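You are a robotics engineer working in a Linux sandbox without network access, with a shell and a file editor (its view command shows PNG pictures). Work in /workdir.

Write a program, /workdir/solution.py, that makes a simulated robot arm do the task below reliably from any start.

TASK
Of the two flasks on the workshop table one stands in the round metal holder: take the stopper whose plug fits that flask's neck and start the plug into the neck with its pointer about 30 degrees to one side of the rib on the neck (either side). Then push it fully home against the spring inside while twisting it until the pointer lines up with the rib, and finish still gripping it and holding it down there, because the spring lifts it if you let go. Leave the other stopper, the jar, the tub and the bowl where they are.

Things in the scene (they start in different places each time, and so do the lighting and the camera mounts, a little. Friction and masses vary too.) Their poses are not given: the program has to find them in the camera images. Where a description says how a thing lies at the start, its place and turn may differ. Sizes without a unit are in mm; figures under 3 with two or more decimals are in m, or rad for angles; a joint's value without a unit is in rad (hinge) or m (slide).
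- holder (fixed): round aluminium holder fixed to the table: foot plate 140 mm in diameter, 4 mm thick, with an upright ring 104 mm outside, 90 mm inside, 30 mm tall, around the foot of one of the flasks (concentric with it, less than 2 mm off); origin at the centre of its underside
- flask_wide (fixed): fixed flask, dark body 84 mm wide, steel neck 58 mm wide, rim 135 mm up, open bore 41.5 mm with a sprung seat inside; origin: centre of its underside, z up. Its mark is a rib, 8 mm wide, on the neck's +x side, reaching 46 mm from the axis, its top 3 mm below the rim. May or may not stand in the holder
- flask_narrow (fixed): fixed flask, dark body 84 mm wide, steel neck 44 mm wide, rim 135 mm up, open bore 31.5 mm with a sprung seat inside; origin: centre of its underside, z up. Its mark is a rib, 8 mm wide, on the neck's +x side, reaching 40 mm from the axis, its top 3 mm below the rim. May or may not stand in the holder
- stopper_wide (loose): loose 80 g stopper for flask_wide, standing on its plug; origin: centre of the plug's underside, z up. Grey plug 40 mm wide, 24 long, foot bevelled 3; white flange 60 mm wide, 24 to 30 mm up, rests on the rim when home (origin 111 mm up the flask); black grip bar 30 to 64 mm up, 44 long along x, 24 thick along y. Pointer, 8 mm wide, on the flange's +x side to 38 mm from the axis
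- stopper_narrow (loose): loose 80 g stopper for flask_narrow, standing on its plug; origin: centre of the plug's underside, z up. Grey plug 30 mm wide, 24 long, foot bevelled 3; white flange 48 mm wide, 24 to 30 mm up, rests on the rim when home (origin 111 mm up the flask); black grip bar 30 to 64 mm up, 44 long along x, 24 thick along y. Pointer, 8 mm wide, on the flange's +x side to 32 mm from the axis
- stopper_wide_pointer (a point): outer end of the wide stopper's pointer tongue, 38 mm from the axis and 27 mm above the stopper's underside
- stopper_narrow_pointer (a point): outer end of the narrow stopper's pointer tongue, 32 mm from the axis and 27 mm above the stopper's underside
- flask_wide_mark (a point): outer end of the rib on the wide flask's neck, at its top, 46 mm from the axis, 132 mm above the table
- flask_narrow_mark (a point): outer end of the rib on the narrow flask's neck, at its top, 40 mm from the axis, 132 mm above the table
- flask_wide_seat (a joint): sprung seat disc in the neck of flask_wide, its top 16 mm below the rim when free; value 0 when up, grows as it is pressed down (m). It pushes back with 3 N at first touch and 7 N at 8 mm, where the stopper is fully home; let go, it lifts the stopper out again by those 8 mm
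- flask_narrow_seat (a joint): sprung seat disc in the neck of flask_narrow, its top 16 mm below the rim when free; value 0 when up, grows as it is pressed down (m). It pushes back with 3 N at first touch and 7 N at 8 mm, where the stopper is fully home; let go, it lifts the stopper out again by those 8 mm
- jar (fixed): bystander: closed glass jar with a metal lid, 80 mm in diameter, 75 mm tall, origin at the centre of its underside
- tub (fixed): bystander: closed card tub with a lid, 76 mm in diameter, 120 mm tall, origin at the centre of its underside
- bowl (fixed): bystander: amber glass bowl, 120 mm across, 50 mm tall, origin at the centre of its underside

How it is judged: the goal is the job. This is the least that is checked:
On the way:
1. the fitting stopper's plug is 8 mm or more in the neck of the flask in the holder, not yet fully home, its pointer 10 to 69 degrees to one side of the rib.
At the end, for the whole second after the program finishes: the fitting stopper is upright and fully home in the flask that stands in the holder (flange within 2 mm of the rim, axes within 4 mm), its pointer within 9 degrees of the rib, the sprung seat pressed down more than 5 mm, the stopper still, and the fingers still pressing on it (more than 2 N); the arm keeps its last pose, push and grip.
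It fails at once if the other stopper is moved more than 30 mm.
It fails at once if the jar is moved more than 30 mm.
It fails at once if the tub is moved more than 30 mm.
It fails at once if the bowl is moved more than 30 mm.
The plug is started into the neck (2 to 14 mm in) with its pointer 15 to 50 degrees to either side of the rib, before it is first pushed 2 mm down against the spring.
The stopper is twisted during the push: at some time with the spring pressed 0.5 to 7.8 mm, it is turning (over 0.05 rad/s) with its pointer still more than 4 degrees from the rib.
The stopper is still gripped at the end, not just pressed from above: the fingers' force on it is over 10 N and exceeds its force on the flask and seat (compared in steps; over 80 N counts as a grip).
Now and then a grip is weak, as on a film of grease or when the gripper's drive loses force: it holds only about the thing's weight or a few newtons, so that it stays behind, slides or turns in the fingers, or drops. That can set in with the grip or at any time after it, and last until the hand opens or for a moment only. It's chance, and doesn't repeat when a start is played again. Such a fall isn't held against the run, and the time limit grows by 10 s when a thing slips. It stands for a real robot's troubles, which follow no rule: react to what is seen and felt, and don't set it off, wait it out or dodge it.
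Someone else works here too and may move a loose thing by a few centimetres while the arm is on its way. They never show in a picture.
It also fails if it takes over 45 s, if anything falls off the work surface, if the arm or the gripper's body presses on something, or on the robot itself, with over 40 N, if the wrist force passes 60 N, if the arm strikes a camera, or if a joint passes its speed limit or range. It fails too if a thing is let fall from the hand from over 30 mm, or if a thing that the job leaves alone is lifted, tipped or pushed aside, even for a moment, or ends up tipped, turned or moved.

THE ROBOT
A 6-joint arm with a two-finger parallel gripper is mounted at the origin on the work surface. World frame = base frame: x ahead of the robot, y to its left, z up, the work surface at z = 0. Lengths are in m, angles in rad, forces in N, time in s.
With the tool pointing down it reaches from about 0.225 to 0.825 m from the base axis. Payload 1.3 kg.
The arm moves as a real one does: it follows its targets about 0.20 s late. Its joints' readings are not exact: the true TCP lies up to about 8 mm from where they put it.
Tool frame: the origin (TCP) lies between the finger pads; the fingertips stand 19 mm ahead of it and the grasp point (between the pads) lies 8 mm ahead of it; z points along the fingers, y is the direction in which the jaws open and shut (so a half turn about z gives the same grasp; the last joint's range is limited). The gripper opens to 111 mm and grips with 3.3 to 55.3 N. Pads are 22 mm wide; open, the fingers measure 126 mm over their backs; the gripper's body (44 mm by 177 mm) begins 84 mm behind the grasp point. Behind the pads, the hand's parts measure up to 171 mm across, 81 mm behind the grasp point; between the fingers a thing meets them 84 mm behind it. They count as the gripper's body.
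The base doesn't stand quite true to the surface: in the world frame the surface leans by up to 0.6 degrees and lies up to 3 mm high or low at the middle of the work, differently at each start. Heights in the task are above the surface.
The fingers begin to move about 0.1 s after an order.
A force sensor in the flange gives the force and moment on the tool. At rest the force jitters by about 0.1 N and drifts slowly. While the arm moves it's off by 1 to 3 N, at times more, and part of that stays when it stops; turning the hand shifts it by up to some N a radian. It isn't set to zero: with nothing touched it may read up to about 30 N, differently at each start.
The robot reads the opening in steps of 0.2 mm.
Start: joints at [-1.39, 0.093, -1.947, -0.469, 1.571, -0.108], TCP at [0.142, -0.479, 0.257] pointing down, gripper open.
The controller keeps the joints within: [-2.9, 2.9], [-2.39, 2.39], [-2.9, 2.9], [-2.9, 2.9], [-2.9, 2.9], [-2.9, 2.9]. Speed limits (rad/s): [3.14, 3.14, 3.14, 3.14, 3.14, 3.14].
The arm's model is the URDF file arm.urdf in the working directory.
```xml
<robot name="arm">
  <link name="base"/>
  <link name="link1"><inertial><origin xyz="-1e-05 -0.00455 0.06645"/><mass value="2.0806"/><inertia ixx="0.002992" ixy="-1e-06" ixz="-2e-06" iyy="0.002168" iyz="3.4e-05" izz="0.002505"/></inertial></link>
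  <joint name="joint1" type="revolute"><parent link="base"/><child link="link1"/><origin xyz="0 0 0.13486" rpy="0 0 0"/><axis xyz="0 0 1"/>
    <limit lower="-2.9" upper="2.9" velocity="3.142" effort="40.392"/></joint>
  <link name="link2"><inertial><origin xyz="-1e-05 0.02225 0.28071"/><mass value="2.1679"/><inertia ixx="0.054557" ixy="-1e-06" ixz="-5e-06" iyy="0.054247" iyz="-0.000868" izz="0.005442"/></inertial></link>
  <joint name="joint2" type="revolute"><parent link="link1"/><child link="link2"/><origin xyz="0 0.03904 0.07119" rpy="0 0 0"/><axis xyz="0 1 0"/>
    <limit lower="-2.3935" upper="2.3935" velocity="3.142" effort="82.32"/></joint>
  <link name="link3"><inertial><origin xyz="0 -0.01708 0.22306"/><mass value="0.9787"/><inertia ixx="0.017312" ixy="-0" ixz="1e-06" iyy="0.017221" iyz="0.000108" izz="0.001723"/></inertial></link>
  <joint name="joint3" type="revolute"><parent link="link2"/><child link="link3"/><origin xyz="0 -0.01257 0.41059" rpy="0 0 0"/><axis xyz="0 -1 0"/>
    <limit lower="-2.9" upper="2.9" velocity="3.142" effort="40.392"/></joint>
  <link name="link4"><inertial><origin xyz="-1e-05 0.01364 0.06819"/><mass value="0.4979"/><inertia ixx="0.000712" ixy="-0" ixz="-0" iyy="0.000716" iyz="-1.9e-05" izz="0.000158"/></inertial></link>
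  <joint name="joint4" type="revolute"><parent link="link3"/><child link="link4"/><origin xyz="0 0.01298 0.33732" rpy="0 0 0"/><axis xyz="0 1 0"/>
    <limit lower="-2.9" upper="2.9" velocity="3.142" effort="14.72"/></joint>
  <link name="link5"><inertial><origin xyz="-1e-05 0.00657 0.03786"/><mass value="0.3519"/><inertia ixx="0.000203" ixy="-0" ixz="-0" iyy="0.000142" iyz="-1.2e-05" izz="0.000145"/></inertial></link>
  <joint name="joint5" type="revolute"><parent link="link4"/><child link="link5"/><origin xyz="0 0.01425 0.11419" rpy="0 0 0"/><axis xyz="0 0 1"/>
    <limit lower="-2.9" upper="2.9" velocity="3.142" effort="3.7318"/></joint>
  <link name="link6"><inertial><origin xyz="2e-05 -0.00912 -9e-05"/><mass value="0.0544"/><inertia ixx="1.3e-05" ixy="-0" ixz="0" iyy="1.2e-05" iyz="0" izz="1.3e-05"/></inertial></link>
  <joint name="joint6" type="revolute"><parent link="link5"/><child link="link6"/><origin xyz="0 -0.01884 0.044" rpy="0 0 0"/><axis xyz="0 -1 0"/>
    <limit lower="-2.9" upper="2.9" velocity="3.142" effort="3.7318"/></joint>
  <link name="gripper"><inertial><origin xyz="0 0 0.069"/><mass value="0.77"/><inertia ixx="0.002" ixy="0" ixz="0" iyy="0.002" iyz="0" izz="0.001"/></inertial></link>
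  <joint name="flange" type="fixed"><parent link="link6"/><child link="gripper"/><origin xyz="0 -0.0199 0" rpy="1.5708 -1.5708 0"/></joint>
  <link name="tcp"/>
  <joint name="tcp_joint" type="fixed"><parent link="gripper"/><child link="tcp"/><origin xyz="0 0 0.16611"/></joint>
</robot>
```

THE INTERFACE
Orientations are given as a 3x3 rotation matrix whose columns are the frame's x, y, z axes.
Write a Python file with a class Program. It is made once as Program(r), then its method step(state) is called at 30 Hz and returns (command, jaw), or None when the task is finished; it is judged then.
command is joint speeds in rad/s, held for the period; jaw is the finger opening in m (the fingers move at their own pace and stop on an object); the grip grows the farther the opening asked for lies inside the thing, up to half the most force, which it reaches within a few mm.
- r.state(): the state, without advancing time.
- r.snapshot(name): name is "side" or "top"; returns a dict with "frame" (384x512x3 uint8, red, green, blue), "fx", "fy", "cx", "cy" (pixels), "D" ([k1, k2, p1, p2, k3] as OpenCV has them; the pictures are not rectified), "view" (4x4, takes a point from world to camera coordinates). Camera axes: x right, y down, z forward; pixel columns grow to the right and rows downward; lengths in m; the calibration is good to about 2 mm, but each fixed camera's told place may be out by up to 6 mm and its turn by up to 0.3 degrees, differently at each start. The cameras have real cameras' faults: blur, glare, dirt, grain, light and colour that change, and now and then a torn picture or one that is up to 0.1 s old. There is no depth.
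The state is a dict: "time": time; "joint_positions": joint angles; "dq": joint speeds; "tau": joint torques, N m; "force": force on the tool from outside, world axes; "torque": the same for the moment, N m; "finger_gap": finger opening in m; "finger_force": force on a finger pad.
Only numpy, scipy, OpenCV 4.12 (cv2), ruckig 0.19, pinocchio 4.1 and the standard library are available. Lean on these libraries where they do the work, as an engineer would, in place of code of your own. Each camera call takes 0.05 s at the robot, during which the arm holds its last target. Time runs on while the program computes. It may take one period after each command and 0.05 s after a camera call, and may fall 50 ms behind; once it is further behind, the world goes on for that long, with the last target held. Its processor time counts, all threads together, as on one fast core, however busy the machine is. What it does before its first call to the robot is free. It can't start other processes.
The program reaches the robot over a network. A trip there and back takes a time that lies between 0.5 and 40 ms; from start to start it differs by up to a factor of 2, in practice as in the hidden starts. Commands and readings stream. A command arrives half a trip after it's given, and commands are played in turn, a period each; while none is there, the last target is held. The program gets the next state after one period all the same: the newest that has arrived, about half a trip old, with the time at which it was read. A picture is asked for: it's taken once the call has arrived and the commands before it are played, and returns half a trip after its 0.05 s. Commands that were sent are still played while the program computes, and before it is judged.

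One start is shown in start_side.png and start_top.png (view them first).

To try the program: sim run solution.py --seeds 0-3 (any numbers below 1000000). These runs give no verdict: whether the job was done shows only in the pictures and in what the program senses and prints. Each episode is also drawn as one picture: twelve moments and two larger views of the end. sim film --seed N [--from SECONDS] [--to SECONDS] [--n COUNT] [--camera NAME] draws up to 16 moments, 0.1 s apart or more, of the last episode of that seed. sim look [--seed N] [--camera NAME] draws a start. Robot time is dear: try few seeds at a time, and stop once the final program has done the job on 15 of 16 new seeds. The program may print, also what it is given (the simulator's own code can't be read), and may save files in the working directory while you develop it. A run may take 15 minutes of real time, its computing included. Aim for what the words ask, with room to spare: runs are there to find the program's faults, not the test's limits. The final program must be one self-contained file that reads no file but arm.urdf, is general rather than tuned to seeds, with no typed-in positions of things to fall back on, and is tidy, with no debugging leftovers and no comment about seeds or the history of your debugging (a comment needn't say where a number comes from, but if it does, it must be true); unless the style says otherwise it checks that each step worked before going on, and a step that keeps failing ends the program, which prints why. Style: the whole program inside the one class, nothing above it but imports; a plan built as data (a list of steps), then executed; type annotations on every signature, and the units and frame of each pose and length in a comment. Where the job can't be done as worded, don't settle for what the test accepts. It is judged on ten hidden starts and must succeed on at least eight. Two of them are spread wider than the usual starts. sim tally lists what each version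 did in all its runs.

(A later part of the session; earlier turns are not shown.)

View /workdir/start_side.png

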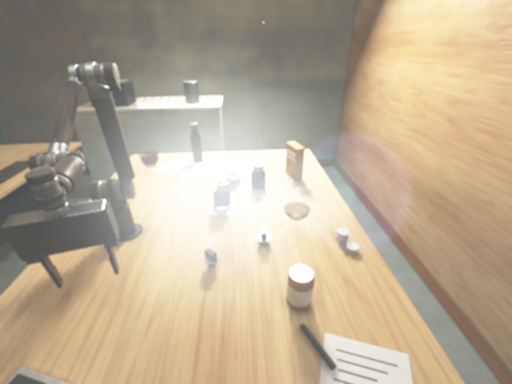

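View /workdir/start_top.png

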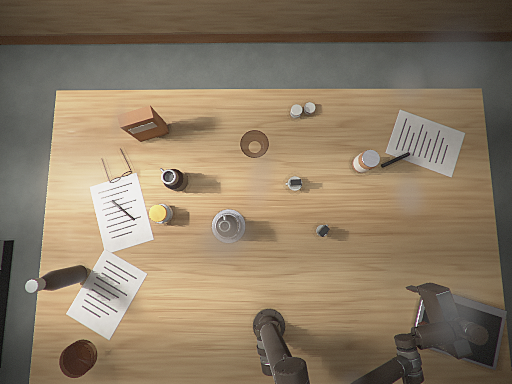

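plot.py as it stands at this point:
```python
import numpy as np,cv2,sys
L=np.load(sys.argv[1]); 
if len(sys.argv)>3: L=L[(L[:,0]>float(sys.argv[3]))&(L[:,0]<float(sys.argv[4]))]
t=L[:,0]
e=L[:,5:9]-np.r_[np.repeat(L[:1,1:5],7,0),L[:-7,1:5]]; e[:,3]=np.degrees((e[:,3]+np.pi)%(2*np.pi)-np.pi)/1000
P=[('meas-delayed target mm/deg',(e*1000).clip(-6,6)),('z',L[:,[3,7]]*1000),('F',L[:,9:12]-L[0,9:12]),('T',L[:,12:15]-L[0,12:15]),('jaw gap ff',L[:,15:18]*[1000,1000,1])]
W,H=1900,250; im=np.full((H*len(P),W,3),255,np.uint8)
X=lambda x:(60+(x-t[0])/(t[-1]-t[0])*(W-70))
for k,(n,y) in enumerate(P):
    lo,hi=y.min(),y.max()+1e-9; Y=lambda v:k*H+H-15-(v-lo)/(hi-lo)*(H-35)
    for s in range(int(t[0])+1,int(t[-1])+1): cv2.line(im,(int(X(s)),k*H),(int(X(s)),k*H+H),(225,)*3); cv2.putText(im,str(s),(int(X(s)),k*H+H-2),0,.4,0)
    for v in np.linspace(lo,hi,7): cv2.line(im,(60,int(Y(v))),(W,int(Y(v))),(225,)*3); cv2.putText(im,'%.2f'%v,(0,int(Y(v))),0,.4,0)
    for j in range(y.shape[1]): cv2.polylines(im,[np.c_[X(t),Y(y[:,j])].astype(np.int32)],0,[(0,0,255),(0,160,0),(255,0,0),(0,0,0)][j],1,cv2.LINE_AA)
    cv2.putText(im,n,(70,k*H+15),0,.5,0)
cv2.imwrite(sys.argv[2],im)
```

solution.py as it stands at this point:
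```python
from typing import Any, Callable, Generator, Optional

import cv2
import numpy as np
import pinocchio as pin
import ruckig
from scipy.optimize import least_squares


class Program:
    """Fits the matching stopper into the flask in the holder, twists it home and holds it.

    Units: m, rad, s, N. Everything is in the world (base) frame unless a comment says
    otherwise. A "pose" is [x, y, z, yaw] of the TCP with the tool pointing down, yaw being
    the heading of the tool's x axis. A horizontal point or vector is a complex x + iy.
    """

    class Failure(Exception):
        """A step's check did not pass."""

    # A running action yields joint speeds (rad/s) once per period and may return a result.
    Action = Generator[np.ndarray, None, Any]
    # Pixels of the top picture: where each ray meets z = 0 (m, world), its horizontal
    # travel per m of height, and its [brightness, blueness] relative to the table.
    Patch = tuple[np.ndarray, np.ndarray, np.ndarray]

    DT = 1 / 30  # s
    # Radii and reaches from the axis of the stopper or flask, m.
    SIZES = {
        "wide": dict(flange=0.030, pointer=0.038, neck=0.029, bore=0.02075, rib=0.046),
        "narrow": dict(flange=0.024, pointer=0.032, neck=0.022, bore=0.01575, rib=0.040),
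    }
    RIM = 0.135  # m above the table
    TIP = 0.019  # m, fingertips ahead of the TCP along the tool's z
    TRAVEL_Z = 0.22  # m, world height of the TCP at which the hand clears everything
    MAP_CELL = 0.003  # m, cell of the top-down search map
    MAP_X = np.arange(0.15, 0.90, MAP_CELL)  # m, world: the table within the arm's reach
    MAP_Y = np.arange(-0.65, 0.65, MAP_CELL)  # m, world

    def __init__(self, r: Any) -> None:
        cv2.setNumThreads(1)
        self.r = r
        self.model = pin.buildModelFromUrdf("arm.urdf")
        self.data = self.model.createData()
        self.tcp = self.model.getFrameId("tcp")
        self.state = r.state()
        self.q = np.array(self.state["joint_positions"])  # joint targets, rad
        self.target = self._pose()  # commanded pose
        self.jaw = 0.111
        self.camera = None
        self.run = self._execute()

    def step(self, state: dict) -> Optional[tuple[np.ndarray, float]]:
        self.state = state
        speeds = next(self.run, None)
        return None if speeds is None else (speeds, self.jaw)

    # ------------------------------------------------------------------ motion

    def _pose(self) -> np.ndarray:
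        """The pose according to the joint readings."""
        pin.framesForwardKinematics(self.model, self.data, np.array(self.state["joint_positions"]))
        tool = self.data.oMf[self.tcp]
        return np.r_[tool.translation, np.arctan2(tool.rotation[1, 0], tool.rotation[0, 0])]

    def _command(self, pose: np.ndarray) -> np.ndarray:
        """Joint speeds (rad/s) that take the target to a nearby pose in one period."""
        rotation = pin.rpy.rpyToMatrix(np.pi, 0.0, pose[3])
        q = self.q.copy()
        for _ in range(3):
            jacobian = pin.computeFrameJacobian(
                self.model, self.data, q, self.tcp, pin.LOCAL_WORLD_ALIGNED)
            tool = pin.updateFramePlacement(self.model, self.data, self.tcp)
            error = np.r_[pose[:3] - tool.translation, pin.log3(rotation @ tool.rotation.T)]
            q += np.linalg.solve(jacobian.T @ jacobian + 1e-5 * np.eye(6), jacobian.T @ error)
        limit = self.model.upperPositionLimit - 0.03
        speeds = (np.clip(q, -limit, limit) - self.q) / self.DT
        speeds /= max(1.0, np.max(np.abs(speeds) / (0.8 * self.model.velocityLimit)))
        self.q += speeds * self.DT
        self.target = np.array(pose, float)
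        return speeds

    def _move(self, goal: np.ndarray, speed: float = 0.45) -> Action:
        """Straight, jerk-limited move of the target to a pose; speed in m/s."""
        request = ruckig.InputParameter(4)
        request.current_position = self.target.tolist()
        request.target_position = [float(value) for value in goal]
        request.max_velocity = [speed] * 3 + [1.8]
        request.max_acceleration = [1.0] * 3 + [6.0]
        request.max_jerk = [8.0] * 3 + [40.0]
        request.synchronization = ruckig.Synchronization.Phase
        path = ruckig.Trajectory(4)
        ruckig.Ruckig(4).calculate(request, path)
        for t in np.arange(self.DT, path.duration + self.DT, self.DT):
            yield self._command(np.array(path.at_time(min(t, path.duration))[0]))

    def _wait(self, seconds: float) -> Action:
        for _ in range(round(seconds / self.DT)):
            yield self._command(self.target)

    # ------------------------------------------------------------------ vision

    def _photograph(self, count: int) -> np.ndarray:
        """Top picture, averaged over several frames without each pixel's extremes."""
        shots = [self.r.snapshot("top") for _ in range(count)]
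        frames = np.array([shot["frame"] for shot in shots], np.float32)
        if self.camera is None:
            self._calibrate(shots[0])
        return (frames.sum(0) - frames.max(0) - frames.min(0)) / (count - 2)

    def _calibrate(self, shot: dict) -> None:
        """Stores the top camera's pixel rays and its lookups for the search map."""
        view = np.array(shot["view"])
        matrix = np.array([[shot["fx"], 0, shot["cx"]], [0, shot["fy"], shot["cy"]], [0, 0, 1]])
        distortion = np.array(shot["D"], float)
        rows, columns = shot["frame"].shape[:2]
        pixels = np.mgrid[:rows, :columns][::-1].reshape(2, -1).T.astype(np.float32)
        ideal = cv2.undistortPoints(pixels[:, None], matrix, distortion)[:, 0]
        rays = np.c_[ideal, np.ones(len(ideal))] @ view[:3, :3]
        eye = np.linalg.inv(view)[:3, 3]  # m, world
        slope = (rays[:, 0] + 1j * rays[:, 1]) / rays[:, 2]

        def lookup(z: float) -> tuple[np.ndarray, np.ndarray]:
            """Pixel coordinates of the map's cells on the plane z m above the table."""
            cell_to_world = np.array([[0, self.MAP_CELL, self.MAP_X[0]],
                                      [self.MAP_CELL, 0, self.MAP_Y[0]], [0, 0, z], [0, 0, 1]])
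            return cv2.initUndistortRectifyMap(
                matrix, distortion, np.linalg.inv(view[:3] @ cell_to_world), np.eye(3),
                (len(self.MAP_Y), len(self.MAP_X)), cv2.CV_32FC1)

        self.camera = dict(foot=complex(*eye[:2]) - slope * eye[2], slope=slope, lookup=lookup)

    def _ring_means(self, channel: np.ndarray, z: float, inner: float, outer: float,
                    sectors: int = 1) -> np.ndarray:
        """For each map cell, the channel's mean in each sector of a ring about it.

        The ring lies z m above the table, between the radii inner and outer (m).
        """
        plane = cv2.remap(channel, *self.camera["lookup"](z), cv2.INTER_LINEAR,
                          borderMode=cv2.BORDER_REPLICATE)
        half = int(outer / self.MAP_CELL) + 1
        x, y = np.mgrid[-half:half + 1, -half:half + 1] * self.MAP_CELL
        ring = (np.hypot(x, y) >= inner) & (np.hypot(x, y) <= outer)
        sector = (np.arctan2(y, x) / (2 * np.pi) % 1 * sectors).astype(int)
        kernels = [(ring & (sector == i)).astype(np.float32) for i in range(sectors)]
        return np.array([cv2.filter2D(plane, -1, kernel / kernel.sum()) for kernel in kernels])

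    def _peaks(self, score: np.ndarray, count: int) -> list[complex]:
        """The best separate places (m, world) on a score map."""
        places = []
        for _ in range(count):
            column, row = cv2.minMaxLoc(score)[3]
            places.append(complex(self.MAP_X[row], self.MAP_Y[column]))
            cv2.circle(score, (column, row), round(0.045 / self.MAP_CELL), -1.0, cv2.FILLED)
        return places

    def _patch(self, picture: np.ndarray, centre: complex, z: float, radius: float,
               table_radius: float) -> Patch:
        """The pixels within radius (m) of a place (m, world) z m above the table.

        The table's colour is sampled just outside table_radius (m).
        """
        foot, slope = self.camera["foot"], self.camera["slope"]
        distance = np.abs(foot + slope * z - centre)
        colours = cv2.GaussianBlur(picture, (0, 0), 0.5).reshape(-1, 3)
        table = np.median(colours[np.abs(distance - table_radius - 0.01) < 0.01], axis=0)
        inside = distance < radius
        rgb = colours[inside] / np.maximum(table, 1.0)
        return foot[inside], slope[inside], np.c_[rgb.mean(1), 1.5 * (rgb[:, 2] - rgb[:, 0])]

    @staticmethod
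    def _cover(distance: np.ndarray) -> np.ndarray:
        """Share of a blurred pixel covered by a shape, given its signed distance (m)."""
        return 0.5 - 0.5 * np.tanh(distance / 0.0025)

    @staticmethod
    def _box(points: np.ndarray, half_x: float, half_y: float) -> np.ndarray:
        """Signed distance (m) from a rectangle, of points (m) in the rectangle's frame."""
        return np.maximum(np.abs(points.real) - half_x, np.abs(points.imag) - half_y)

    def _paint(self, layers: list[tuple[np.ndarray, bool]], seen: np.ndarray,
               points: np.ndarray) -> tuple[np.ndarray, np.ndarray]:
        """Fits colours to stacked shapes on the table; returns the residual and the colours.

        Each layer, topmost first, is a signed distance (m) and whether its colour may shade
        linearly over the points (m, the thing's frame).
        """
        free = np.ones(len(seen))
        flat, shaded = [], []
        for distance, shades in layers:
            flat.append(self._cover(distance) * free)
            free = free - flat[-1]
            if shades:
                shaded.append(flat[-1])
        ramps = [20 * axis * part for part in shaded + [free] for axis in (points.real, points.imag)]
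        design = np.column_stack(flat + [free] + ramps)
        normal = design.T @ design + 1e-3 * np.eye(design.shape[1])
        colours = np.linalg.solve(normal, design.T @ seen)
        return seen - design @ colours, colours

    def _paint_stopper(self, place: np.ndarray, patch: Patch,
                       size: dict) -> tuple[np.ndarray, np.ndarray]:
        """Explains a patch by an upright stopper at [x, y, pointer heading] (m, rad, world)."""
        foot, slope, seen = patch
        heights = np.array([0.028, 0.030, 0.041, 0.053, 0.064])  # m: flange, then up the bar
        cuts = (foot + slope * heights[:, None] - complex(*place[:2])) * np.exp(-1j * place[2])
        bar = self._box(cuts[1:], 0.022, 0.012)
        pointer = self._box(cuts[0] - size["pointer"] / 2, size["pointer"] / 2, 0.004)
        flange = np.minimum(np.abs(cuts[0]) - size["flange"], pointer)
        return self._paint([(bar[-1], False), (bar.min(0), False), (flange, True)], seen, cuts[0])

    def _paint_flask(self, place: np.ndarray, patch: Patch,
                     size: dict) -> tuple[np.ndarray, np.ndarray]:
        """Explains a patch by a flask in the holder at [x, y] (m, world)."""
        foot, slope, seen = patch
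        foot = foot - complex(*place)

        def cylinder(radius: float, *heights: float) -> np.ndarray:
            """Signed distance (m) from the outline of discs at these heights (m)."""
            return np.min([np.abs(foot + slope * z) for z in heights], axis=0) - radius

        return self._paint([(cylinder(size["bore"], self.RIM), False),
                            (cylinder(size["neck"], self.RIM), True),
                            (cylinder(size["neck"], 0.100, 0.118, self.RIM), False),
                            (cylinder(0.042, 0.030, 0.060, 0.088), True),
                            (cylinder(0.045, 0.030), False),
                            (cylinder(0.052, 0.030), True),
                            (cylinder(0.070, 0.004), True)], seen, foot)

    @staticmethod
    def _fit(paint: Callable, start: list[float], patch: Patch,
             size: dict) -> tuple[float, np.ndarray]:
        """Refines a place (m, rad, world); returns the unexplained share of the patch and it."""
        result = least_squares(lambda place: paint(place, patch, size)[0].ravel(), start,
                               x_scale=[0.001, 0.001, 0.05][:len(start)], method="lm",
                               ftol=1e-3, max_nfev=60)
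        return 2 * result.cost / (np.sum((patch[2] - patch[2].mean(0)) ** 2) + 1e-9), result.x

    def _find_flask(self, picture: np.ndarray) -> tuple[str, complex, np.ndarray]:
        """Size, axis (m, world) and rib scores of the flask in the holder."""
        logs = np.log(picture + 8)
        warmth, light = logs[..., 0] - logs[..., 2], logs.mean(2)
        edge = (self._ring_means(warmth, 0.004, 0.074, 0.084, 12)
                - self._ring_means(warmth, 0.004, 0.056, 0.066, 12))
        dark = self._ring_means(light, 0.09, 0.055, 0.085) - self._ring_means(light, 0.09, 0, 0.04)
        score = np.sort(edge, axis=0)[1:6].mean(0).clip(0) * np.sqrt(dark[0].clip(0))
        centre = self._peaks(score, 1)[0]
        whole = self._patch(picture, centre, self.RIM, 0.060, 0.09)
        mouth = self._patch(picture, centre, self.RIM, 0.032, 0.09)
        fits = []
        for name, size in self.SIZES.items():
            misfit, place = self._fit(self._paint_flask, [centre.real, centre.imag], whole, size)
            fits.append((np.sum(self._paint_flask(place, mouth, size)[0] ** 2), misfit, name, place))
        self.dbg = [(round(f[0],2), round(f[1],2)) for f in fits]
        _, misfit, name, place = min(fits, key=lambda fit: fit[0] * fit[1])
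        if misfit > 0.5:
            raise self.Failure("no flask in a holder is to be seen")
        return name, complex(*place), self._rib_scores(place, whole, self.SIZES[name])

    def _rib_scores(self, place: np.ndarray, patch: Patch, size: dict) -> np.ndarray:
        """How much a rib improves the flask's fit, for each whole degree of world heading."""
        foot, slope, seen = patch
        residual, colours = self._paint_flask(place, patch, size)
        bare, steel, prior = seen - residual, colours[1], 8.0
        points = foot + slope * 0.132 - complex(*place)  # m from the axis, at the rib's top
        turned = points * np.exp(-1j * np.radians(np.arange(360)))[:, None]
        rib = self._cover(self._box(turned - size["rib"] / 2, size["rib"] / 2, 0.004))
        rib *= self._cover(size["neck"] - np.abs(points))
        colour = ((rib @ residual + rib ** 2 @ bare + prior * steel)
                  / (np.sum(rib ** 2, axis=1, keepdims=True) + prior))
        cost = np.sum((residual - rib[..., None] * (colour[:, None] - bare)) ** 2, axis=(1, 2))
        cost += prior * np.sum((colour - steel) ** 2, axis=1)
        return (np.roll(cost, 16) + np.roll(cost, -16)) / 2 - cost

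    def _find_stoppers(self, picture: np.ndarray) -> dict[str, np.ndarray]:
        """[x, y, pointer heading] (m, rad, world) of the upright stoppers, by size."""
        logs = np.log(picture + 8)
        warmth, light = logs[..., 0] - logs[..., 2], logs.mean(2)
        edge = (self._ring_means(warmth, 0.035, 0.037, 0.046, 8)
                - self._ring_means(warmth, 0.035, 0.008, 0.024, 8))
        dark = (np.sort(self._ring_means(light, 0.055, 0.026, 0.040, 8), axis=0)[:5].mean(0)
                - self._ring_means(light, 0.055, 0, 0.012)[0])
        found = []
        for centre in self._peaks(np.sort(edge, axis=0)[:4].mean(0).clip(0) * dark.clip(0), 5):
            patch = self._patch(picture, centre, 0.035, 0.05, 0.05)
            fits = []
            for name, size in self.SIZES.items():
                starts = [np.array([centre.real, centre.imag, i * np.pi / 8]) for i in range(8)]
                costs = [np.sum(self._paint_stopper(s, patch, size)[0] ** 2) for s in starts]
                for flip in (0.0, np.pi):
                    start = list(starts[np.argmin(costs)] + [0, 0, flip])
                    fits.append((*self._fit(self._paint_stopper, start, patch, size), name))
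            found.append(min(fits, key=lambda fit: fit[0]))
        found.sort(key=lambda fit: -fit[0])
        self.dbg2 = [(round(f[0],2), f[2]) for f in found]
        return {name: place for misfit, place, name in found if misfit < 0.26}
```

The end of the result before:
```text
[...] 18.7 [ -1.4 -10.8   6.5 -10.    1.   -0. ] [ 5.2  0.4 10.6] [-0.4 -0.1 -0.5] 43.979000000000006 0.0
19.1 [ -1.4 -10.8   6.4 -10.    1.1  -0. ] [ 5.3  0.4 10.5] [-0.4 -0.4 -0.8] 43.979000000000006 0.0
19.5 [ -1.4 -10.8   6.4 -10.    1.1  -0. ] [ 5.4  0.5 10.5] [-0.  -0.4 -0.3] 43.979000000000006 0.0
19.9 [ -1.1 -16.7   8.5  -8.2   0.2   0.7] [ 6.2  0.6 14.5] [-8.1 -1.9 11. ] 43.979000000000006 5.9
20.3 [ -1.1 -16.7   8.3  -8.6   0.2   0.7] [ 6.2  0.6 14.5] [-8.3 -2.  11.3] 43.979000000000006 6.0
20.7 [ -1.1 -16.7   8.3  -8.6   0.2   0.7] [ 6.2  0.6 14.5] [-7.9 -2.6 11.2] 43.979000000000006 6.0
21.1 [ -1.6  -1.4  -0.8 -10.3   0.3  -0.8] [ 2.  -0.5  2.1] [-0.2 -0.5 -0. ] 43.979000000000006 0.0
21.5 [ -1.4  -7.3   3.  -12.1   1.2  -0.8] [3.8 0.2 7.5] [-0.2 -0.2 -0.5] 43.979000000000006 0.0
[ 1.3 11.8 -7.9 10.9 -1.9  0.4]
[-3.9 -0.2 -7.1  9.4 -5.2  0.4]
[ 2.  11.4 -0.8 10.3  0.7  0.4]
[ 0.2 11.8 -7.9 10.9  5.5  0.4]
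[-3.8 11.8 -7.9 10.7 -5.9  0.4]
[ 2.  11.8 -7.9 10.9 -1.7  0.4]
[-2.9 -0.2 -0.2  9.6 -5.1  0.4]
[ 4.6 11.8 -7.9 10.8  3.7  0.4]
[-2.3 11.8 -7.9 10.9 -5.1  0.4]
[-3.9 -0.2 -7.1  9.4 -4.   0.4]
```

```bash
cd /workdir; python3 -c "
import numpy as np
np.set_printoptions(precision=2,suppress=True,linewidth=200)
for f,R,c in (('481',22,481.5+60.6j),('551',29,551.6+165.5j)):
    L=np.load(f'log_{f}.npy'); n=0
    for i in range(30,len(L)):
        if L[i,17]>0 or (L[i,16]*500-R<3 and L[i,0]<15.2):
            n+=1
            if n==1: b=L[i-10:i-2].mean(0); print()
            if n>16 or n%2==0: continue
            u=1j*np.exp(1j*L[i,8]); d=((L[i,5]+1j*L[i,6])*1000-c)/u; F=L[i]-b
            print('%.2f pos %.1f gapoff %.1f F %.1f FT %.1f ff %.1f z %.1f'%(L[i,0],d.real,L[i,16]*500-R,((F[9]+1j*F[10])/u).real,((-F[13]+1j*F[12])/u).real/.18,L[i,17],L[i,7]*1000))
    print(L[150:185,9:15].std(0))
"
```

```text

6.32 pos 5.4 gapoff 2.9 F -0.2 FT 0.1 ff 0.0 z 144.4
6.38 pos 4.9 gapoff 2.1 F -1.2 FT -0.4 ff 0.1 z 144.3
6.45 pos 4.2 gapoff 1.2 F -1.1 FT -1.5 ff 0.6 z 144.2
6.52 pos 3.4 gapoff 0.4 F -0.9 FT -0.8 ff 0.3 z 144.0
6.58 pos 3.3 gapoff -0.0 F -0.8 FT -1.0 ff 27.7 z 144.0
6.65 pos 3.3 gapoff -0.0 F -2.0 FT -1.7 ff 27.6 z 144.0
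6.72 pos 3.3 gapoff -0.0 F -1.3 FT -1.0 ff 27.6 z 144.0
6.78 pos 3.3 gapoff -0.0 F -1.1 FT -1.2 ff 27.6 z 144.0
[0.63 0.31 0.26 0.04 0.11 0.02]

6.53 pos 5.5 gapoff 2.9 F -0.1 FT 0.0 ff 0.0 z 145.6
6.59 pos 5.5 gapoff 2.1 F 0.0 FT 0.1 ff 0.0 z 145.6
6.66 pos 4.9 gapoff 1.3 F -2.6 FT -4.0 ff 1.6 z 145.4
6.72 pos 4.2 gapoff 0.4 F -8.8 FT -9.4 ff 3.6 z 145.3
6.79 pos 4.1 gapoff 0.2 F -9.3 FT -11.6 ff 13.7 z 145.3
6.86 pos 4.1 gapoff 0.2 F -9.8 FT -12.0 ff 15.5 z 145.3
6.92 pos 4.1 gapoff 0.2 F -9.7 FT -12.1 ff 15.6 z 145.3
6.99 pos 4.1 gapoff 0.2 F -9.6 FT -12.0 ff 15.6 z 145.3
[0.17 0.27 0.2  0.02 0.01 0.01]
```

```bash
cd /workdir; cat > edit1.py <<'E'
s=open('solution.py').read()
a=s.index('    def __init__'); b=s.index('    # ------------------------------------------------------------------ motion')
s=s[:a]+'''    def __init__(self, r: Any) -> None:
        cv2.setNumThreads(1)
        self.r = r
        self.model = pin.buildModelFromUrdf("arm.urdf")
        self.data = self.model.createData()
        self.tcp = self.model.getFrameId("tcp")
        self.q = np.array(self.START_JOINTS)  # joint targets, rad
        self.target = self._pose(self.q)  # commanded pose
        self.jaw = self.OPEN  # commanded opening, m
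        self.state: dict = {}
        self.forces: deque = deque(maxlen=6)  # latest wrist forces, N, world axes
        self.force_zero = np.zeros(3)  # N, world axes
        self.camera: dict = {}

        self.size = ""  # key into SIZES of the flask in the holder
        self.neck_seen = 0j  # neck's axis as the camera has it, m, world
        self.neck = 0j  # neck's axis as the arm has it, m, world
        self.rib_scores = np.zeros(360)  # evidence for the rib at each degree of world heading
        self.rib = 0.0  # world heading of the rib, rad
        self.table_z = 0.0  # table's height as the arm has it, m, world
        self.grasp = np.zeros(4)  # pose in which the stopper is taken from the table
        self.start_yaw = self.end_yaw = 0.0  # tool's world yaw before and after the twist, rad

        # A step whose check fails sends the program back to the step named in "retry".
        self.plan = [
            dict(name="see flask", action=self._see_flask, retry="see flask"),
            dict(name="feel neck", action=self._feel_neck, retry="feel neck"),
            dict(name="feel rib", action=self._feel_rib, retry="feel neck"),
            dict(name="see stopper", action=self._see_stopper, retry="see stopper"),
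            dict(name="grip stopper", action=self._grip_stopper, retry="see stopper"),
            dict(name="carry", action=self._carry, retry="see stopper"),
            dict(name="start plug", action=self._start_plug, retry="see stopper"),
            dict(name="twist home", action=self._twist_home, retry="start plug"),
            dict(name="hold down", action=self._hold_down, retry="start plug"),
        ]
        self.run = self._execute()

    def step(self, state: dict) -> Optional[tuple[np.ndarray, float]]:
        self.state = state
        self.forces.append(np.array(state["force"]))
        speeds = next(self.run, None)
        return None if speeds is None else (speeds, self.jaw)

    def _execute(self) -> Action:
        """Runs the plan until it is done or one step has failed too often."""
        names = [entry["name"] for entry in self.plan]
        failures = [0] * len(self.plan)
        index = 0
        while index < len(self.plan):
            try:
                yield from self.plan[index]["action"]()
                index += 1
            except self.Failure as failure:
                failures[index] += 1
                print(f"{self.state['time']:.1f} s: '{names[index]}' failed: {failure}")
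                if failures[index] == self.MAX_FAILURES:
                    print(f"Giving up: '{names[index]}' keeps failing.")
                    return
                index = names.index(self.plan[index]["retry"])
        print(f"Done: the {self.size} stopper is home, lined up with the rib and held down.")

    # ------------------------------------------------------------------- steps

    def _see_flask(self) -> Action:
        yield from self._wait(self.DT)
        self.size, self.neck_seen, self.rib_scores = self._find_flask(self._photograph(10))

    def _feel_neck(self) -> Action:
        """Finds the neck's axis in the arm's own terms by closing the jaws on it twice."""
        best = int(np.argmax(self.rib_scores))
        self.rib = self._wrap(np.radians(best))
        self.rib_scores[np.arange(best - 20, best + 21) % 360] = -np.inf  # a retry takes the next
        radius = self.SIZES[self.size]["neck"]
        middle = self._nearest_half_turn(self.rib, self.neck_seen)
        yaws = sorted((middle - self.TWIST, middle + self.TWIST),
                      key=lambda yaw: abs(yaw - self.target[3]))
        centre, normals, offsets = self.neck_seen, [], []
        yield from self._rise()
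        self.jaw = 2 * radius + 0.042
        yield from self._move(self._at(centre, self.TRAVEL_Z - 0.03, yaws[0]))
        yield from self._move(self._at(centre, self.RIM + self.TIP + 0.012, yaws[0]))
        yield from self._settle()
        if (yield from self._descend(self.RIM + 0.002, 0.035)):
            raise self.Failure("a finger came down on the flask")
        for yaw in yaws:
            yield from self._move(self._at(centre, self.target[2], yaw))
            yield from self._settle()
            normal = 1j * np.exp(1j * yaw)  # the jaws' line of travel
            push = 0.0  # N along it
            while abs(push) < 3.5 and self.state["finger_gap"] > 2 * radius + 0.0012:
                if self.jaw < 2 * radius - 0.015:
                    raise self.Failure("the neck is wider than it looked")
                self.jaw -= 0.035 * self.DT
                yield from self._wait(self.DT)
                push = (complex(*self._force()[:2]) / normal).real
            slack = max(self.state["finger_gap"] / 2 - radius, 0.0)  # m
            normals.append([normal.real, normal.imag])
            offsets.append((complex(*self._pose()[:2]) / normal).real
                           - np.clip(push / 2, -1, 1) * slack)
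            centre += normal * (offsets[-1] - (centre / normal).real)
            self.jaw = 2 * radius + 0.034
            yield from self._wait(0.2)
        self.neck = complex(*np.linalg.solve(normals, offsets))
        if abs(self.neck - self.neck_seen) > 0.022:
            raise self.Failure("the neck is not felt where it was seen")

    def _feel_rib(self) -> Action:
        """Touches the rib's top, which confirms its heading and gives the table's height."""
        spot = self.neck + (self.SIZES[self.size]["neck"] + 0.017) * np.exp(1j * self.rib)
        yaw = self._nearest_half_turn(self.rib, self.neck)
        touch_z = self.RIB_TOP + self.TIP  # m, TCP above the table
        yield from self._move(self._at(self.neck, touch_z + 0.024, self.target[3]))
        self.jaw = 0.0
        yield from self._move(self._at(spot, touch_z + 0.016, yaw))
        yield from self._settle()
        if not (yield from self._descend(touch_z - 0.018, 0.02)):
            raise self.Failure("the rib is not felt where it was seen")
        self.table_z = self._pose()[2] - touch_z

    def _see_stopper(self) -> Action:
        """Locates the stopper, last of all from close by, in case it has been moved."""
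        if self._holding():
            yield from self._put_back()
        yield from self._rise()
        self.jaw = self.GRASP_OPEN
        stopper = self._find_stoppers(self._photograph(4)).get(self.size)
        if stopper is None:
            yield from self._move(self._pose(np.array(self.START_JOINTS)))
            yield from self._wait(0.2)
            stopper = self._find_stoppers(self._photograph(8)).get(self.size)
        for _ in range(3):
            if stopper is None:
                raise self.Failure(f"no upright {self.size} stopper is to be seen")
            before = stopper
            self._choose_grasp(stopper)
            yield from self._move(self._lookout())
            yield from self._wait(0.2)
            stopper = self._find_stoppers(self._photograph(6)).get(self.size)
            if stopper is not None and np.linalg.norm(stopper[:2] - before[:2]) < 0.1:
                self._choose_grasp(stopper)
                return
        raise self.Failure("the stopper is seen in a new place each time")

    def _grip_stopper(self) -> Action:
        hover = self.grasp.copy()
        hover[2] = self.table_z + self.RIM + self.TIP + 0.02
        yield from self._move(hover)
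        hover[2] = self.table_z + self.BAR_TOP + self.TIP + 0.008
        yield from self._move(hover)
        yield from self._settle()
        if (yield from self._descend(self.grasp[2], 0.03)):
            if self._pose()[2] - self.table_z - self.TIP > self.BAR_TOP - 0.014:
                raise self.Failure("the hand met something on its way down")
            self.grasp[2] = self._pose()[2] + 0.003
            yield from self._move(self.grasp)
        yield from self._close()
        if not self._holding():
            yield from self._release(self.GRASP_OPEN)
            raise self.Failure("the jaws did not close on the grip bar")
        yield from self._renew_weak_grip()

    def _carry(self) -> Action:
        lifted = self.grasp + [0, 0, self.RIM + 0.025, 0]
        for goal in (lifted, self._at(self.neck, lifted[2], self.start_yaw)):
            yield from self._move(goal)
            if not self._holding():
                raise self.Failure("the stopper has left the hand")

    def _start_plug(self) -> Action:
        """Lowers the plug into the neck, pointer aside; if it meets the rim, tries next to that."""
        rim_z = self.grasp[2] + self.RIM  # m, world height of the TCP with the plug at the rim
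        along_bar = np.exp(1j * self.start_yaw)  # the jaws don't centre the stopper this way
        for shift in (0.0, 0.005, -0.005, 0.010, -0.010):  # m
            if self.target[2] < rim_z + 0.006:
                yield from self._move(np.r_[self.target[:2], rim_z + 0.007, self.target[3]], 0.1)
            if not self._holding():
                raise self.Failure("the stopper has left the hand")
            spot = self.neck + shift * along_bar
            yield from self._move(self._at(spot, rim_z + 0.007, self.start_yaw))
            yield from self._settle()
            yield from self._descend(rim_z - 0.012, 0.015, limit=7.0, comply=True)
            if self._depth() > 0.007:
                return
        raise self.Failure("the plug does not go into the neck")

    def _twist_home(self) -> Action:
        """Pushes the stopper down, turning it towards the rib as the spring gives way."""
        seat_z = None  # m, world height of the target when the spring is met
        for _ in range(round(6.0 / self.DT)):
            push, pose = self._force()[2], self._complied()
            if seat_z is None and (push > 7.0 or self._depth() > (0.013 if push > 2.0 else 0.019)):
                seat_z = pose[2]
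            if push < self.HOLD_FORCE - 2.0:
                pose[2] -= 0.006 * self.DT
            if seat_z is not None:
                pose[3] += np.clip(self.end_yaw - pose[3], -0.36 * self.DT, 0.36 * self.DT)
            yield self._command(pose)
            if abs(pose[3] - self.end_yaw) < 1e-6 and push >= self.HOLD_FORCE - 2.0:
                return
        raise self.Failure("the stopper meets no firm stop")

    def _hold_down(self) -> Action:
        """Brings the push to its final force and checks depth, heading and grip."""
        steady = 0
        for _ in range(round(4.0 / self.DT)):
            yield from self._renew_weak_grip()
            lack, pose = self.HOLD_FORCE - self._force()[2], self._complied()
            pose[2] -= np.clip(0.0006 * lack, -0.006, 0.006) * self.DT
            yield self._command(pose)
            steady = steady + 1 if abs(lack) < 2.0 else 0
            if steady * self.DT > 0.6:
                break
        else:
            raise self.Failure("the push does not settle")
        if not self._holding():
            raise self.Failure("the stopper has left the hand")
        if self._depth() < self.PLUG - 0.006:
            raise self.Failure("the stopper is stuck short of home")
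        if abs(self._wrap(self._pose()[3] - self.end_yaw)) > np.radians(3):
            raise self.Failure("the twist is incomplete")

    # ---------------------------------------------------------------- grasping

    def _choose_grasp(self, stopper: np.ndarray) -> None:
        """Sets grasp and twist for a stopper seen at [x, y, pointer heading] (m, rad, world)."""
        spot = complex(*stopper[:2]) + self.neck - self.neck_seen
        options = []
        for flip in (0.0, np.pi):
            for side in (-self.TWIST, self.TWIST):
                # The closing jaws turn the stopper by what little the wrist may lack.
                wanted = self._wrap(stopper[2] + flip - self._bearing(spot))
                take = np.clip(wanted, -self.WRIST_RANGE, self.WRIST_RANGE)
                end = self._wrap(self.rib + flip - self._bearing(self.neck))
                if max(abs(end), abs(end + side)) < self.WRIST_RANGE:
                    cost = 100 * abs(wanted - take) + abs(end + side - take) + 0.5 * abs(take)
                    options.append((cost, take, end, side))
        _, take, end, side = min(options)
        yaw = take + self._bearing(spot)
        self.end_yaw = end + self._bearing(self.neck)
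        self.start_yaw = self.end_yaw + side
        # Beside the flask the bar is taken higher up, so that the hand's body clears the rim.
        near_flask = self._box((self.neck - spot) * np.exp(-1j * yaw), *self.BODY) < 0.055
        tips = 0.049 if near_flask else 0.036  # m above the table
        self.grasp = self._at(spot, self.table_z + tips + self.TIP, yaw)

    def _lookout(self) -> np.ndarray:
        """A pose close to the grasp from which the hand doesn't hide the stopper."""
        spot, yaw, eye = complex(*self.grasp[:2]), self.grasp[3], self.camera["eye"]
        sight = (complex(*eye[:2]) - spot) / eye[2]  # line of sight's travel per m of height
        places = spot + np.outer(np.arange(0.04, 0.22, 0.02),
                                 np.exp(1j * np.radians(np.arange(0, 360, 15)))).ravel()
        body = self._box((spot + sight * (self.TRAVEL_Z + 0.11) - places) * np.exp(-1j * yaw),
                         *self.BODY)
        clearances = [body]
        for height, behind, half_length in ((0.20, 0.06, 0.10), (0.30, 0.28, 0.16)):  # m, from TCP
            point = spot + sight * (self.TRAVEL_Z + height) - places
            point = point * np.exp(-1j * self._bearing(places)) + behind
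            clearances.append(self._box(point, half_length, 0.05))
        usable = ((np.abs(np.abs(places) - 0.52) < 0.24)
                  & (np.abs(yaw - self._bearing(places)) <= self.WRIST_RANGE))
        cost = (np.abs(places - spot) + ~usable
                + 10 * np.maximum(0.065 - np.min(clearances, axis=0), 0))
        return self._at(places[np.argmin(cost)], self.TRAVEL_Z, yaw)

    def _holding(self) -> bool:
        """Whether the jaws are shut on something as thick as the grip bar."""
        return self.jaw == self.GRIP and abs(self.state["finger_gap"] - self.BAR) < 0.003

    def _close(self) -> Action:
        """Shuts the jaws and waits until they stand still."""
        while self.jaw > self.GRIP:
            self.jaw = max(self.jaw - 0.08 * self.DT, self.GRIP)
            yield from self._wait(self.DT)
        for _ in range(8):
            gap = self.state["finger_gap"]
            yield from self._wait(0.13)
            if abs(gap - self.state["finger_gap"]) < 0.0003:
                return

    def _release(self, opening: float) -> Action:
        """Opens the jaws to this width (m)."""
        self.jaw = opening
        yield from self._wait(0.45)

    def _renew_weak_grip(self) -> Action:
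        """Grips a supported stopper afresh if the pads press on it too lightly."""
        if self.state["finger_force"] < self.FIRM_GRIP:
            yield from self._release(self.BAR + 0.014)
            yield from self._close()

    def _put_back(self) -> Action:
        """Stands the held stopper where it was taken from."""
        clear_z = self.grasp[2] + self.RIM + 0.025
        yield from self._move(np.r_[self.target[:2], clear_z, self.target[3]])
        yield from self._move(np.r_[self.grasp[:2], clear_z, self.grasp[3]])
        yield from self._move(self.grasp + [0, 0, 0.025, 0])
        yield from self._settle()
        yield from self._descend(self.grasp[2] - 0.015, 0.025)
        yield from self._release(self.GRASP_OPEN)

'''+s[b:]
a=s.index('    def _pose(self)'); b=s.index('    def _command')
s=s[:a]+'''    @staticmethod
    def _at(spot: complex, z: float, yaw: float) -> np.ndarray:
        """The pose at a horizontal spot and height (m, world) and a yaw (rad)."""
        return np.array([spot.real, spot.imag, z, yaw])

    @staticmethod
    def _wrap(angle: float) -> float:
        return (angle + np.pi) % (2 * np.pi) - np.pi

    def _bearing(self, spot: complex | np.ndarray) -> float | np.ndarray:
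        """The tool's yaw (rad) over a spot (m, world) with the last joint at zero."""
        return np.angle(spot) - np.arcsin(self.ARM_OFFSET / np.maximum(np.abs(spot), 0.2))

    def _nearest_half_turn(self, yaw: float, spot: complex) -> float:
        """Of a yaw (rad) and its opposite, the one easier on the wrist over a spot (m, world)."""
        return self._bearing(spot) + self._wrap(2 * (yaw - self._bearing(spot))) / 2

    def _pose(self, joints: Optional[np.ndarray] = None) -> np.ndarray:
        """The pose at these joint angles (rad), by default the ones read last."""
        joints = np.array(self.state["joint_positions"]) if joints is None else joints
        pin.framesForwardKinematics(self.model, self.data, joints)
        tool = self.data.oMf[self.tcp]
        return np.r_[tool.translation, np.arctan2(tool.rotation[1, 0], tool.rotation[0, 0])]

    def _depth(self) -> float:
        """How far (m) the held plug's foot is below the rim, to within a few mm."""
        return self.grasp[2] + self.RIM - self._pose()[2]

    def _force(self) -> np.ndarray:
        """Force on the tool (N, world axes) since the sensor was last zeroed."""
        return (self.forces[-1] + self.forces[-2]) / 2 - self.force_zero

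'''+s[b:]
a=s.index('    # ------------------------------------------------------------------ vision')
s=s[:a]+'''    def _rise(self) -> Action:
        """Goes straight up until the fingertips are above the flasks."""
        clear_z = self.TRAVEL_Z - 0.03
        if self.target[2] < clear_z:
            yield from self._move(np.r_[self.target[:2], clear_z, self.target[3]])

    def _settle(self) -> Action:
        """Lets the arm catch up with its target, then zeroes the force sensor."""
        yield from self._wait(0.2)
        for _ in range(round(0.5 / self.DT)):
            error = self._pose() - self.target
            if np.linalg.norm(error[:3]) < 0.002 and abs(self._wrap(error[3])) < 0.02:
                break
            yield from self._wait(self.DT)
        self.force_zero = np.mean(self.forces, axis=0)

    def _complied(self) -> np.ndarray:
        """The target pose, moved a little to give way to a sideways force."""
        force = self._force()[:2]
        excess = force * max(0.0, 1 - 1.5 / (np.linalg.norm(force) + 1e-9))  # N
        return self.target + np.r_[np.clip(0.0005 * excess, -0.006, 0.006) * self.DT, 0, 0]

    def _descend(self, z: float, speed: float, limit: float = 4.5, comply: bool = False) -> Action:
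        """Lowers the TCP to a world height z (m) at a speed (m/s).

        Returns whether it stopped early, on an upward force above the limit (N).
        """
        for _ in range(round(((self.target[2] - z) / speed + self.LAG) / self.DT)):
            if self._force()[2] > limit:
                yield self._command(np.r_[self.target[:2], self._pose()[2], self.target[3]])
                return True
            pose = self._complied() if comply else self.target.copy()
            pose[2] = max(z, pose[2] - speed * self.DT)
            yield self._command(pose)
        return False

'''+s[a:]
s=s.replace('from typing','from collections import deque\nfrom typing')
s=s.replace('if self.camera is None','if not self.camera').replace("self.camera = dict(foot=complex(*eye[:2]) - slope * eye[2], slope=slope, lookup=lookup)","foot = complex(*eye[:2]) - slope * eye[2]\n        self.camera = dict(eye=eye, foot=foot, slope=slope, lookup=lookup)")
s=s.replace('slope * 0.132','slope * self.RIB_TOP')
s=s.replace('''    RIM = 0.135  # m above the table
''','''    RIM = 0.135  # m above the table
    RIB_TOP = 0.132  # m above the table
    PLUG = 0.024  # m, length of the plug
    BAR = 0.024  # m, thickness of the grip bar
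    BAR_TOP = 0.064  # m above the stopper's underside
    TWIST = np.radians(30)  # rad, pointer to rib when the plug is started
    HOLD_FORCE = 13.0  # N, well above the spring's 7 N
    MAX_FAILURES = 4  # of any one step

    START_JOINTS = (-1.39, 0.093, -1.947, -0.469, 1.571, -0.108)  # rad, the first joint targets
    LAG = 0.2  # s by which the arm follows its targets
    ARM_OFFSET = 0.054  # m, sideways from the base axis to the plane in which the TCP moves
    WRIST_RANGE = 2.82  # rad, the share of the last joint's range that is used
    BODY = (0.022, 0.089)  # m, half size of the gripper's body along the tool's x and y
    OPEN, GRASP_OPEN, GRIP = 0.111, 0.066, 0.012  # m, jaw openings
    FIRM_GRIP = 15.0  # N on a pad
''')
s='\n'.join(l for l in s.split('\n') if 'self.dbg' not in l)
open('solution.py','w').write(s)
E
python3 edit1.py
cat > dev_tail.py <<'E'

import pickle
Base=Program
class Program(Base):
    def __init__(s,r):
        Base.__init__(s,r); s.log=[]; s.pics=[]; s.marks=[]
        for e in s.plan: e['action']=s.wrapa(e['name'],e['action'])
    def wrapa(s,n,a):
        def g():
            yield from a()
            s.marks.append('%s %.1f'%(n,s.state['time']))
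            if n=='feel rib': print(s.size,'rib %.0f'%np.degrees(s.rib),'neck',np.round(s.neck,3),'off',np.round((s.neck-s.neck_seen)*1000,1),'tz %.1f'%(s.table_z*1000))
            if n in('start plug','hold down'):
                p=s._pose(); print(n,'depth %.1f'%(s._depth()*1000),'xy(bar frame)',np.round((complex(*p[:2])-s.neck)*np.exp(-1j*p[3])*1000,1),'F',s._force().round(1),'ff %.1f gap %.1f yawerr %.1f'%(s.state['finger_force'],s.state['finger_gap']*1000,np.degrees(s._wrap(p[3]-s.end_yaw))))
        return g
    def _calibrate(s,shot): s.shot=shot; Base._calibrate(s,shot)
    def _photograph(s,n):
        p=Base._photograph(s,n); s.pics.append((s.state['time'],p.astype(np.float16))); return p
    def _find_stoppers(s,p):
        o=Base._find_stoppers(s,p); print(' look %.1f'%s.state['time'],{k:[round(v[0]*1000),round(v[1]*1000),round(np.degrees(s._wrap(v[2])))] for k,v in sorted(o.items())}); return o
    def step(s,st):
        o=Base.step(s,st)
        s.log.append(np.r_[st['time'],s.target,s._pose(),st['force'],st['torque'],s.jaw,st['finger_gap'],st['finger_force'],s.q,st['joint_positions']])
        if o is None or (st['time']>44 and len(s.log)%30==0):
            key='%08x'%(abs(hash(tuple(s.shot['view'].ravel())))%2**32)
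            pickle.dump(dict(log=np.array(s.log),pics=s.pics,shot=s.shot),open(f'data/run_{key}.pkl','wb'))
            if o is None or not hasattr(s,'said'): print(' | '.join(s.marks)); print('KEY',key); s.said=1
        return o
E
cat > go.sh <<'E'
cat solution.py dev_tail.py > dev.py; sim run dev.py --seeds $1 > run.log; cat run.log >> all.log
awk '/^seed [0-9]+:/{n=$2+0} /KEY/{print n,$2}' run.log | sort -u | while read n k; do mv data/run_$k.pkl data/r$n.pkl; done
grep -v -e KEY -e printed: run.log | sed 's/(forces smoothed.*limit)//'
E
sed -i "s/^L=np.load(sys.argv\[1\]); /import pickle; L=pickle.load(open('data\/r%s.pkl'%sys.argv[1],'rb'))['log']/" plot.py
time bash go.sh 0-3
```

```text
seed 0: ran (28.52 s, 0.57 s of it while the program computed)
  peaks : {'wrist_N': 17.14, 'joint_speed': 0.79}
    narrow rib -51 neck (0.439+0.174j) off (-0.2-1.6j) tz 8.4
     look 11.7 {'narrow': [612, -159, -112], 'wide': [469, -167, -4]}
     look 13.9 {'narrow': [613, -159, -112], 'wide': [469, -167, -4]}
    start plug depth 11.6 xy(bar frame) (0.6+0.5j) F [-1.6  1.3  0.7] ff 27.5 gap 23.9 yawerr -30.0
    hold down depth 22.9 xy(bar frame) (1.3+0.6j) F [-1.4 -0.2 11.8] ff 27.5 gap 23.9 yawerr -0.5
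    Done: the narrow stopper is home, lined up with the rib and held down.
    see flask 0.0 | feel neck 8.7 | feel rib 11.2 | see stopper 13.9 | grip stopper 18.5 | carry 20.8 | start plug 22.9 | twist home 25.5 | hold down 27.2
seed 1: stopped at 65.00 s: out of time (65.0 s, 1.02 s of it while the program computed)
  peaks : {'wrist_N': 33.85, 'joint_speed': 0.73}
    narrow rib 4 neck (0.511+0.134j) off (0.4-3.7j) tz 5.7
     look 12.0 {'narrow': [431, -234, 65], 'wide': [663, -125, 87]}
     look 14.0 {'narrow': [431, -234, 65], 'wide': [663, -125, 87]}
    32.1 s: 'start plug' failed: the plug does not go into the neck
     look 38.1 {'narrow': [420, -235, 62], 'wide': [663, -125, 87]}
     look 39.3 {'narrow': [420, -235, 63], 'wide': [663, -125, 87]}
    see flask 0.0 | feel neck 8.9 | feel rib 11.4 | see stopper 14.0 | grip stopper 18.5 | carry 20.9 | see stopper 39.3 | grip stopper 43.7
    58.7 s: 'start plug' failed: the plug does not go into the neck
     look 63.3 {'narrow': [641, -482, -66], 'wide': [663, -125, 87]}
seed 2: stopped at 65.00 s: out of time (65.0 s, 1.61 s of it while the program computed)
  peaks : {'wrist_N': 13.31, 'joint_speed': 0.68}
    narrow rib -38 neck (0.466+0.103j) off (2.6-2.6j) tz 4.7
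     look 11.7 {'narrow': [648, -72, 112], 'wide': [391, -272, 104]}
     look 13.4 {'narrow': [649, -72, 112], 'wide': [774, -231, 110]}
    32.5 s: 'start plug' failed: the plug does not go into the neck
     look 39.6 {'wide': [391, -273, 103]}
     look 41.9 {'narrow': [652, -71, 107], 'wide': [391, -273, 104]}
    see flask 0.0 | feel neck 8.6 | feel rib 11.1 | see stopper 13.4 | grip stopper 18.0 | carry 21.2
     look 45.0 {'narrow': [652, -71, 108]}
    50.4 s: 'carry' failed: the stopper has left the hand
     look 50.4 {'wide': [391, -272, 104]}
     look 53.3 {'narrow': [650, -71, 106], 'wide': [391, -272, 104]}
     look 56.2 {'narrow': [650, -71, 106], 'wide': [131, 5, 157]}
seed 3: stopped at 45.00 s: out of time (45.0 s, 1.07 s of it while the program computed)
  peaks : {'wrist_N': 20.63, 'joint_speed': 0.56}; upsets: ['stopper_wide was moved 25 mm at 14.8 s']
    narrow rib 4 neck (0.407+0.166j) off (-4-0.1j) tz 2.0
     look 11.8 {'narrow': [519, -56, -68], 'wide': [711, -47, -158]}
     look 13.7 {'narrow': [519, -57, -68], 'wide': [711, -47, -158]}
    29.9 s: 'start plug' failed: the plug does not go into the neck
     look 35.4 {'wide': [698, -25, -157]}
     look 37.5 {'narrow': [514, -60, -68], 'wide': [699, -25, -159]}
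     look 39.6 {'narrow': [514, -60, -68], 'wide': [699, -25, -159]}
    see flask 0.0 | feel neck 8.6 | feel rib 11.3 | see stopper 13.7 | grip stopper 18.3 | carry 20.4 | see stopper 39.6 | grip stopper 44.1
seed 0 drawn, picture: /workdir/pics/film_30_0.png
seed 1 drawn, picture: /workdir/pics/film_30_1.png
seed 2 drawn, picture: /workdir/pics/film_30_2.png
seed 3 drawn, picture: /workdir/pics/film_30_3.png
4 run

real	0m59.473s
user	0m0.044s
sys	0m0.014s
```

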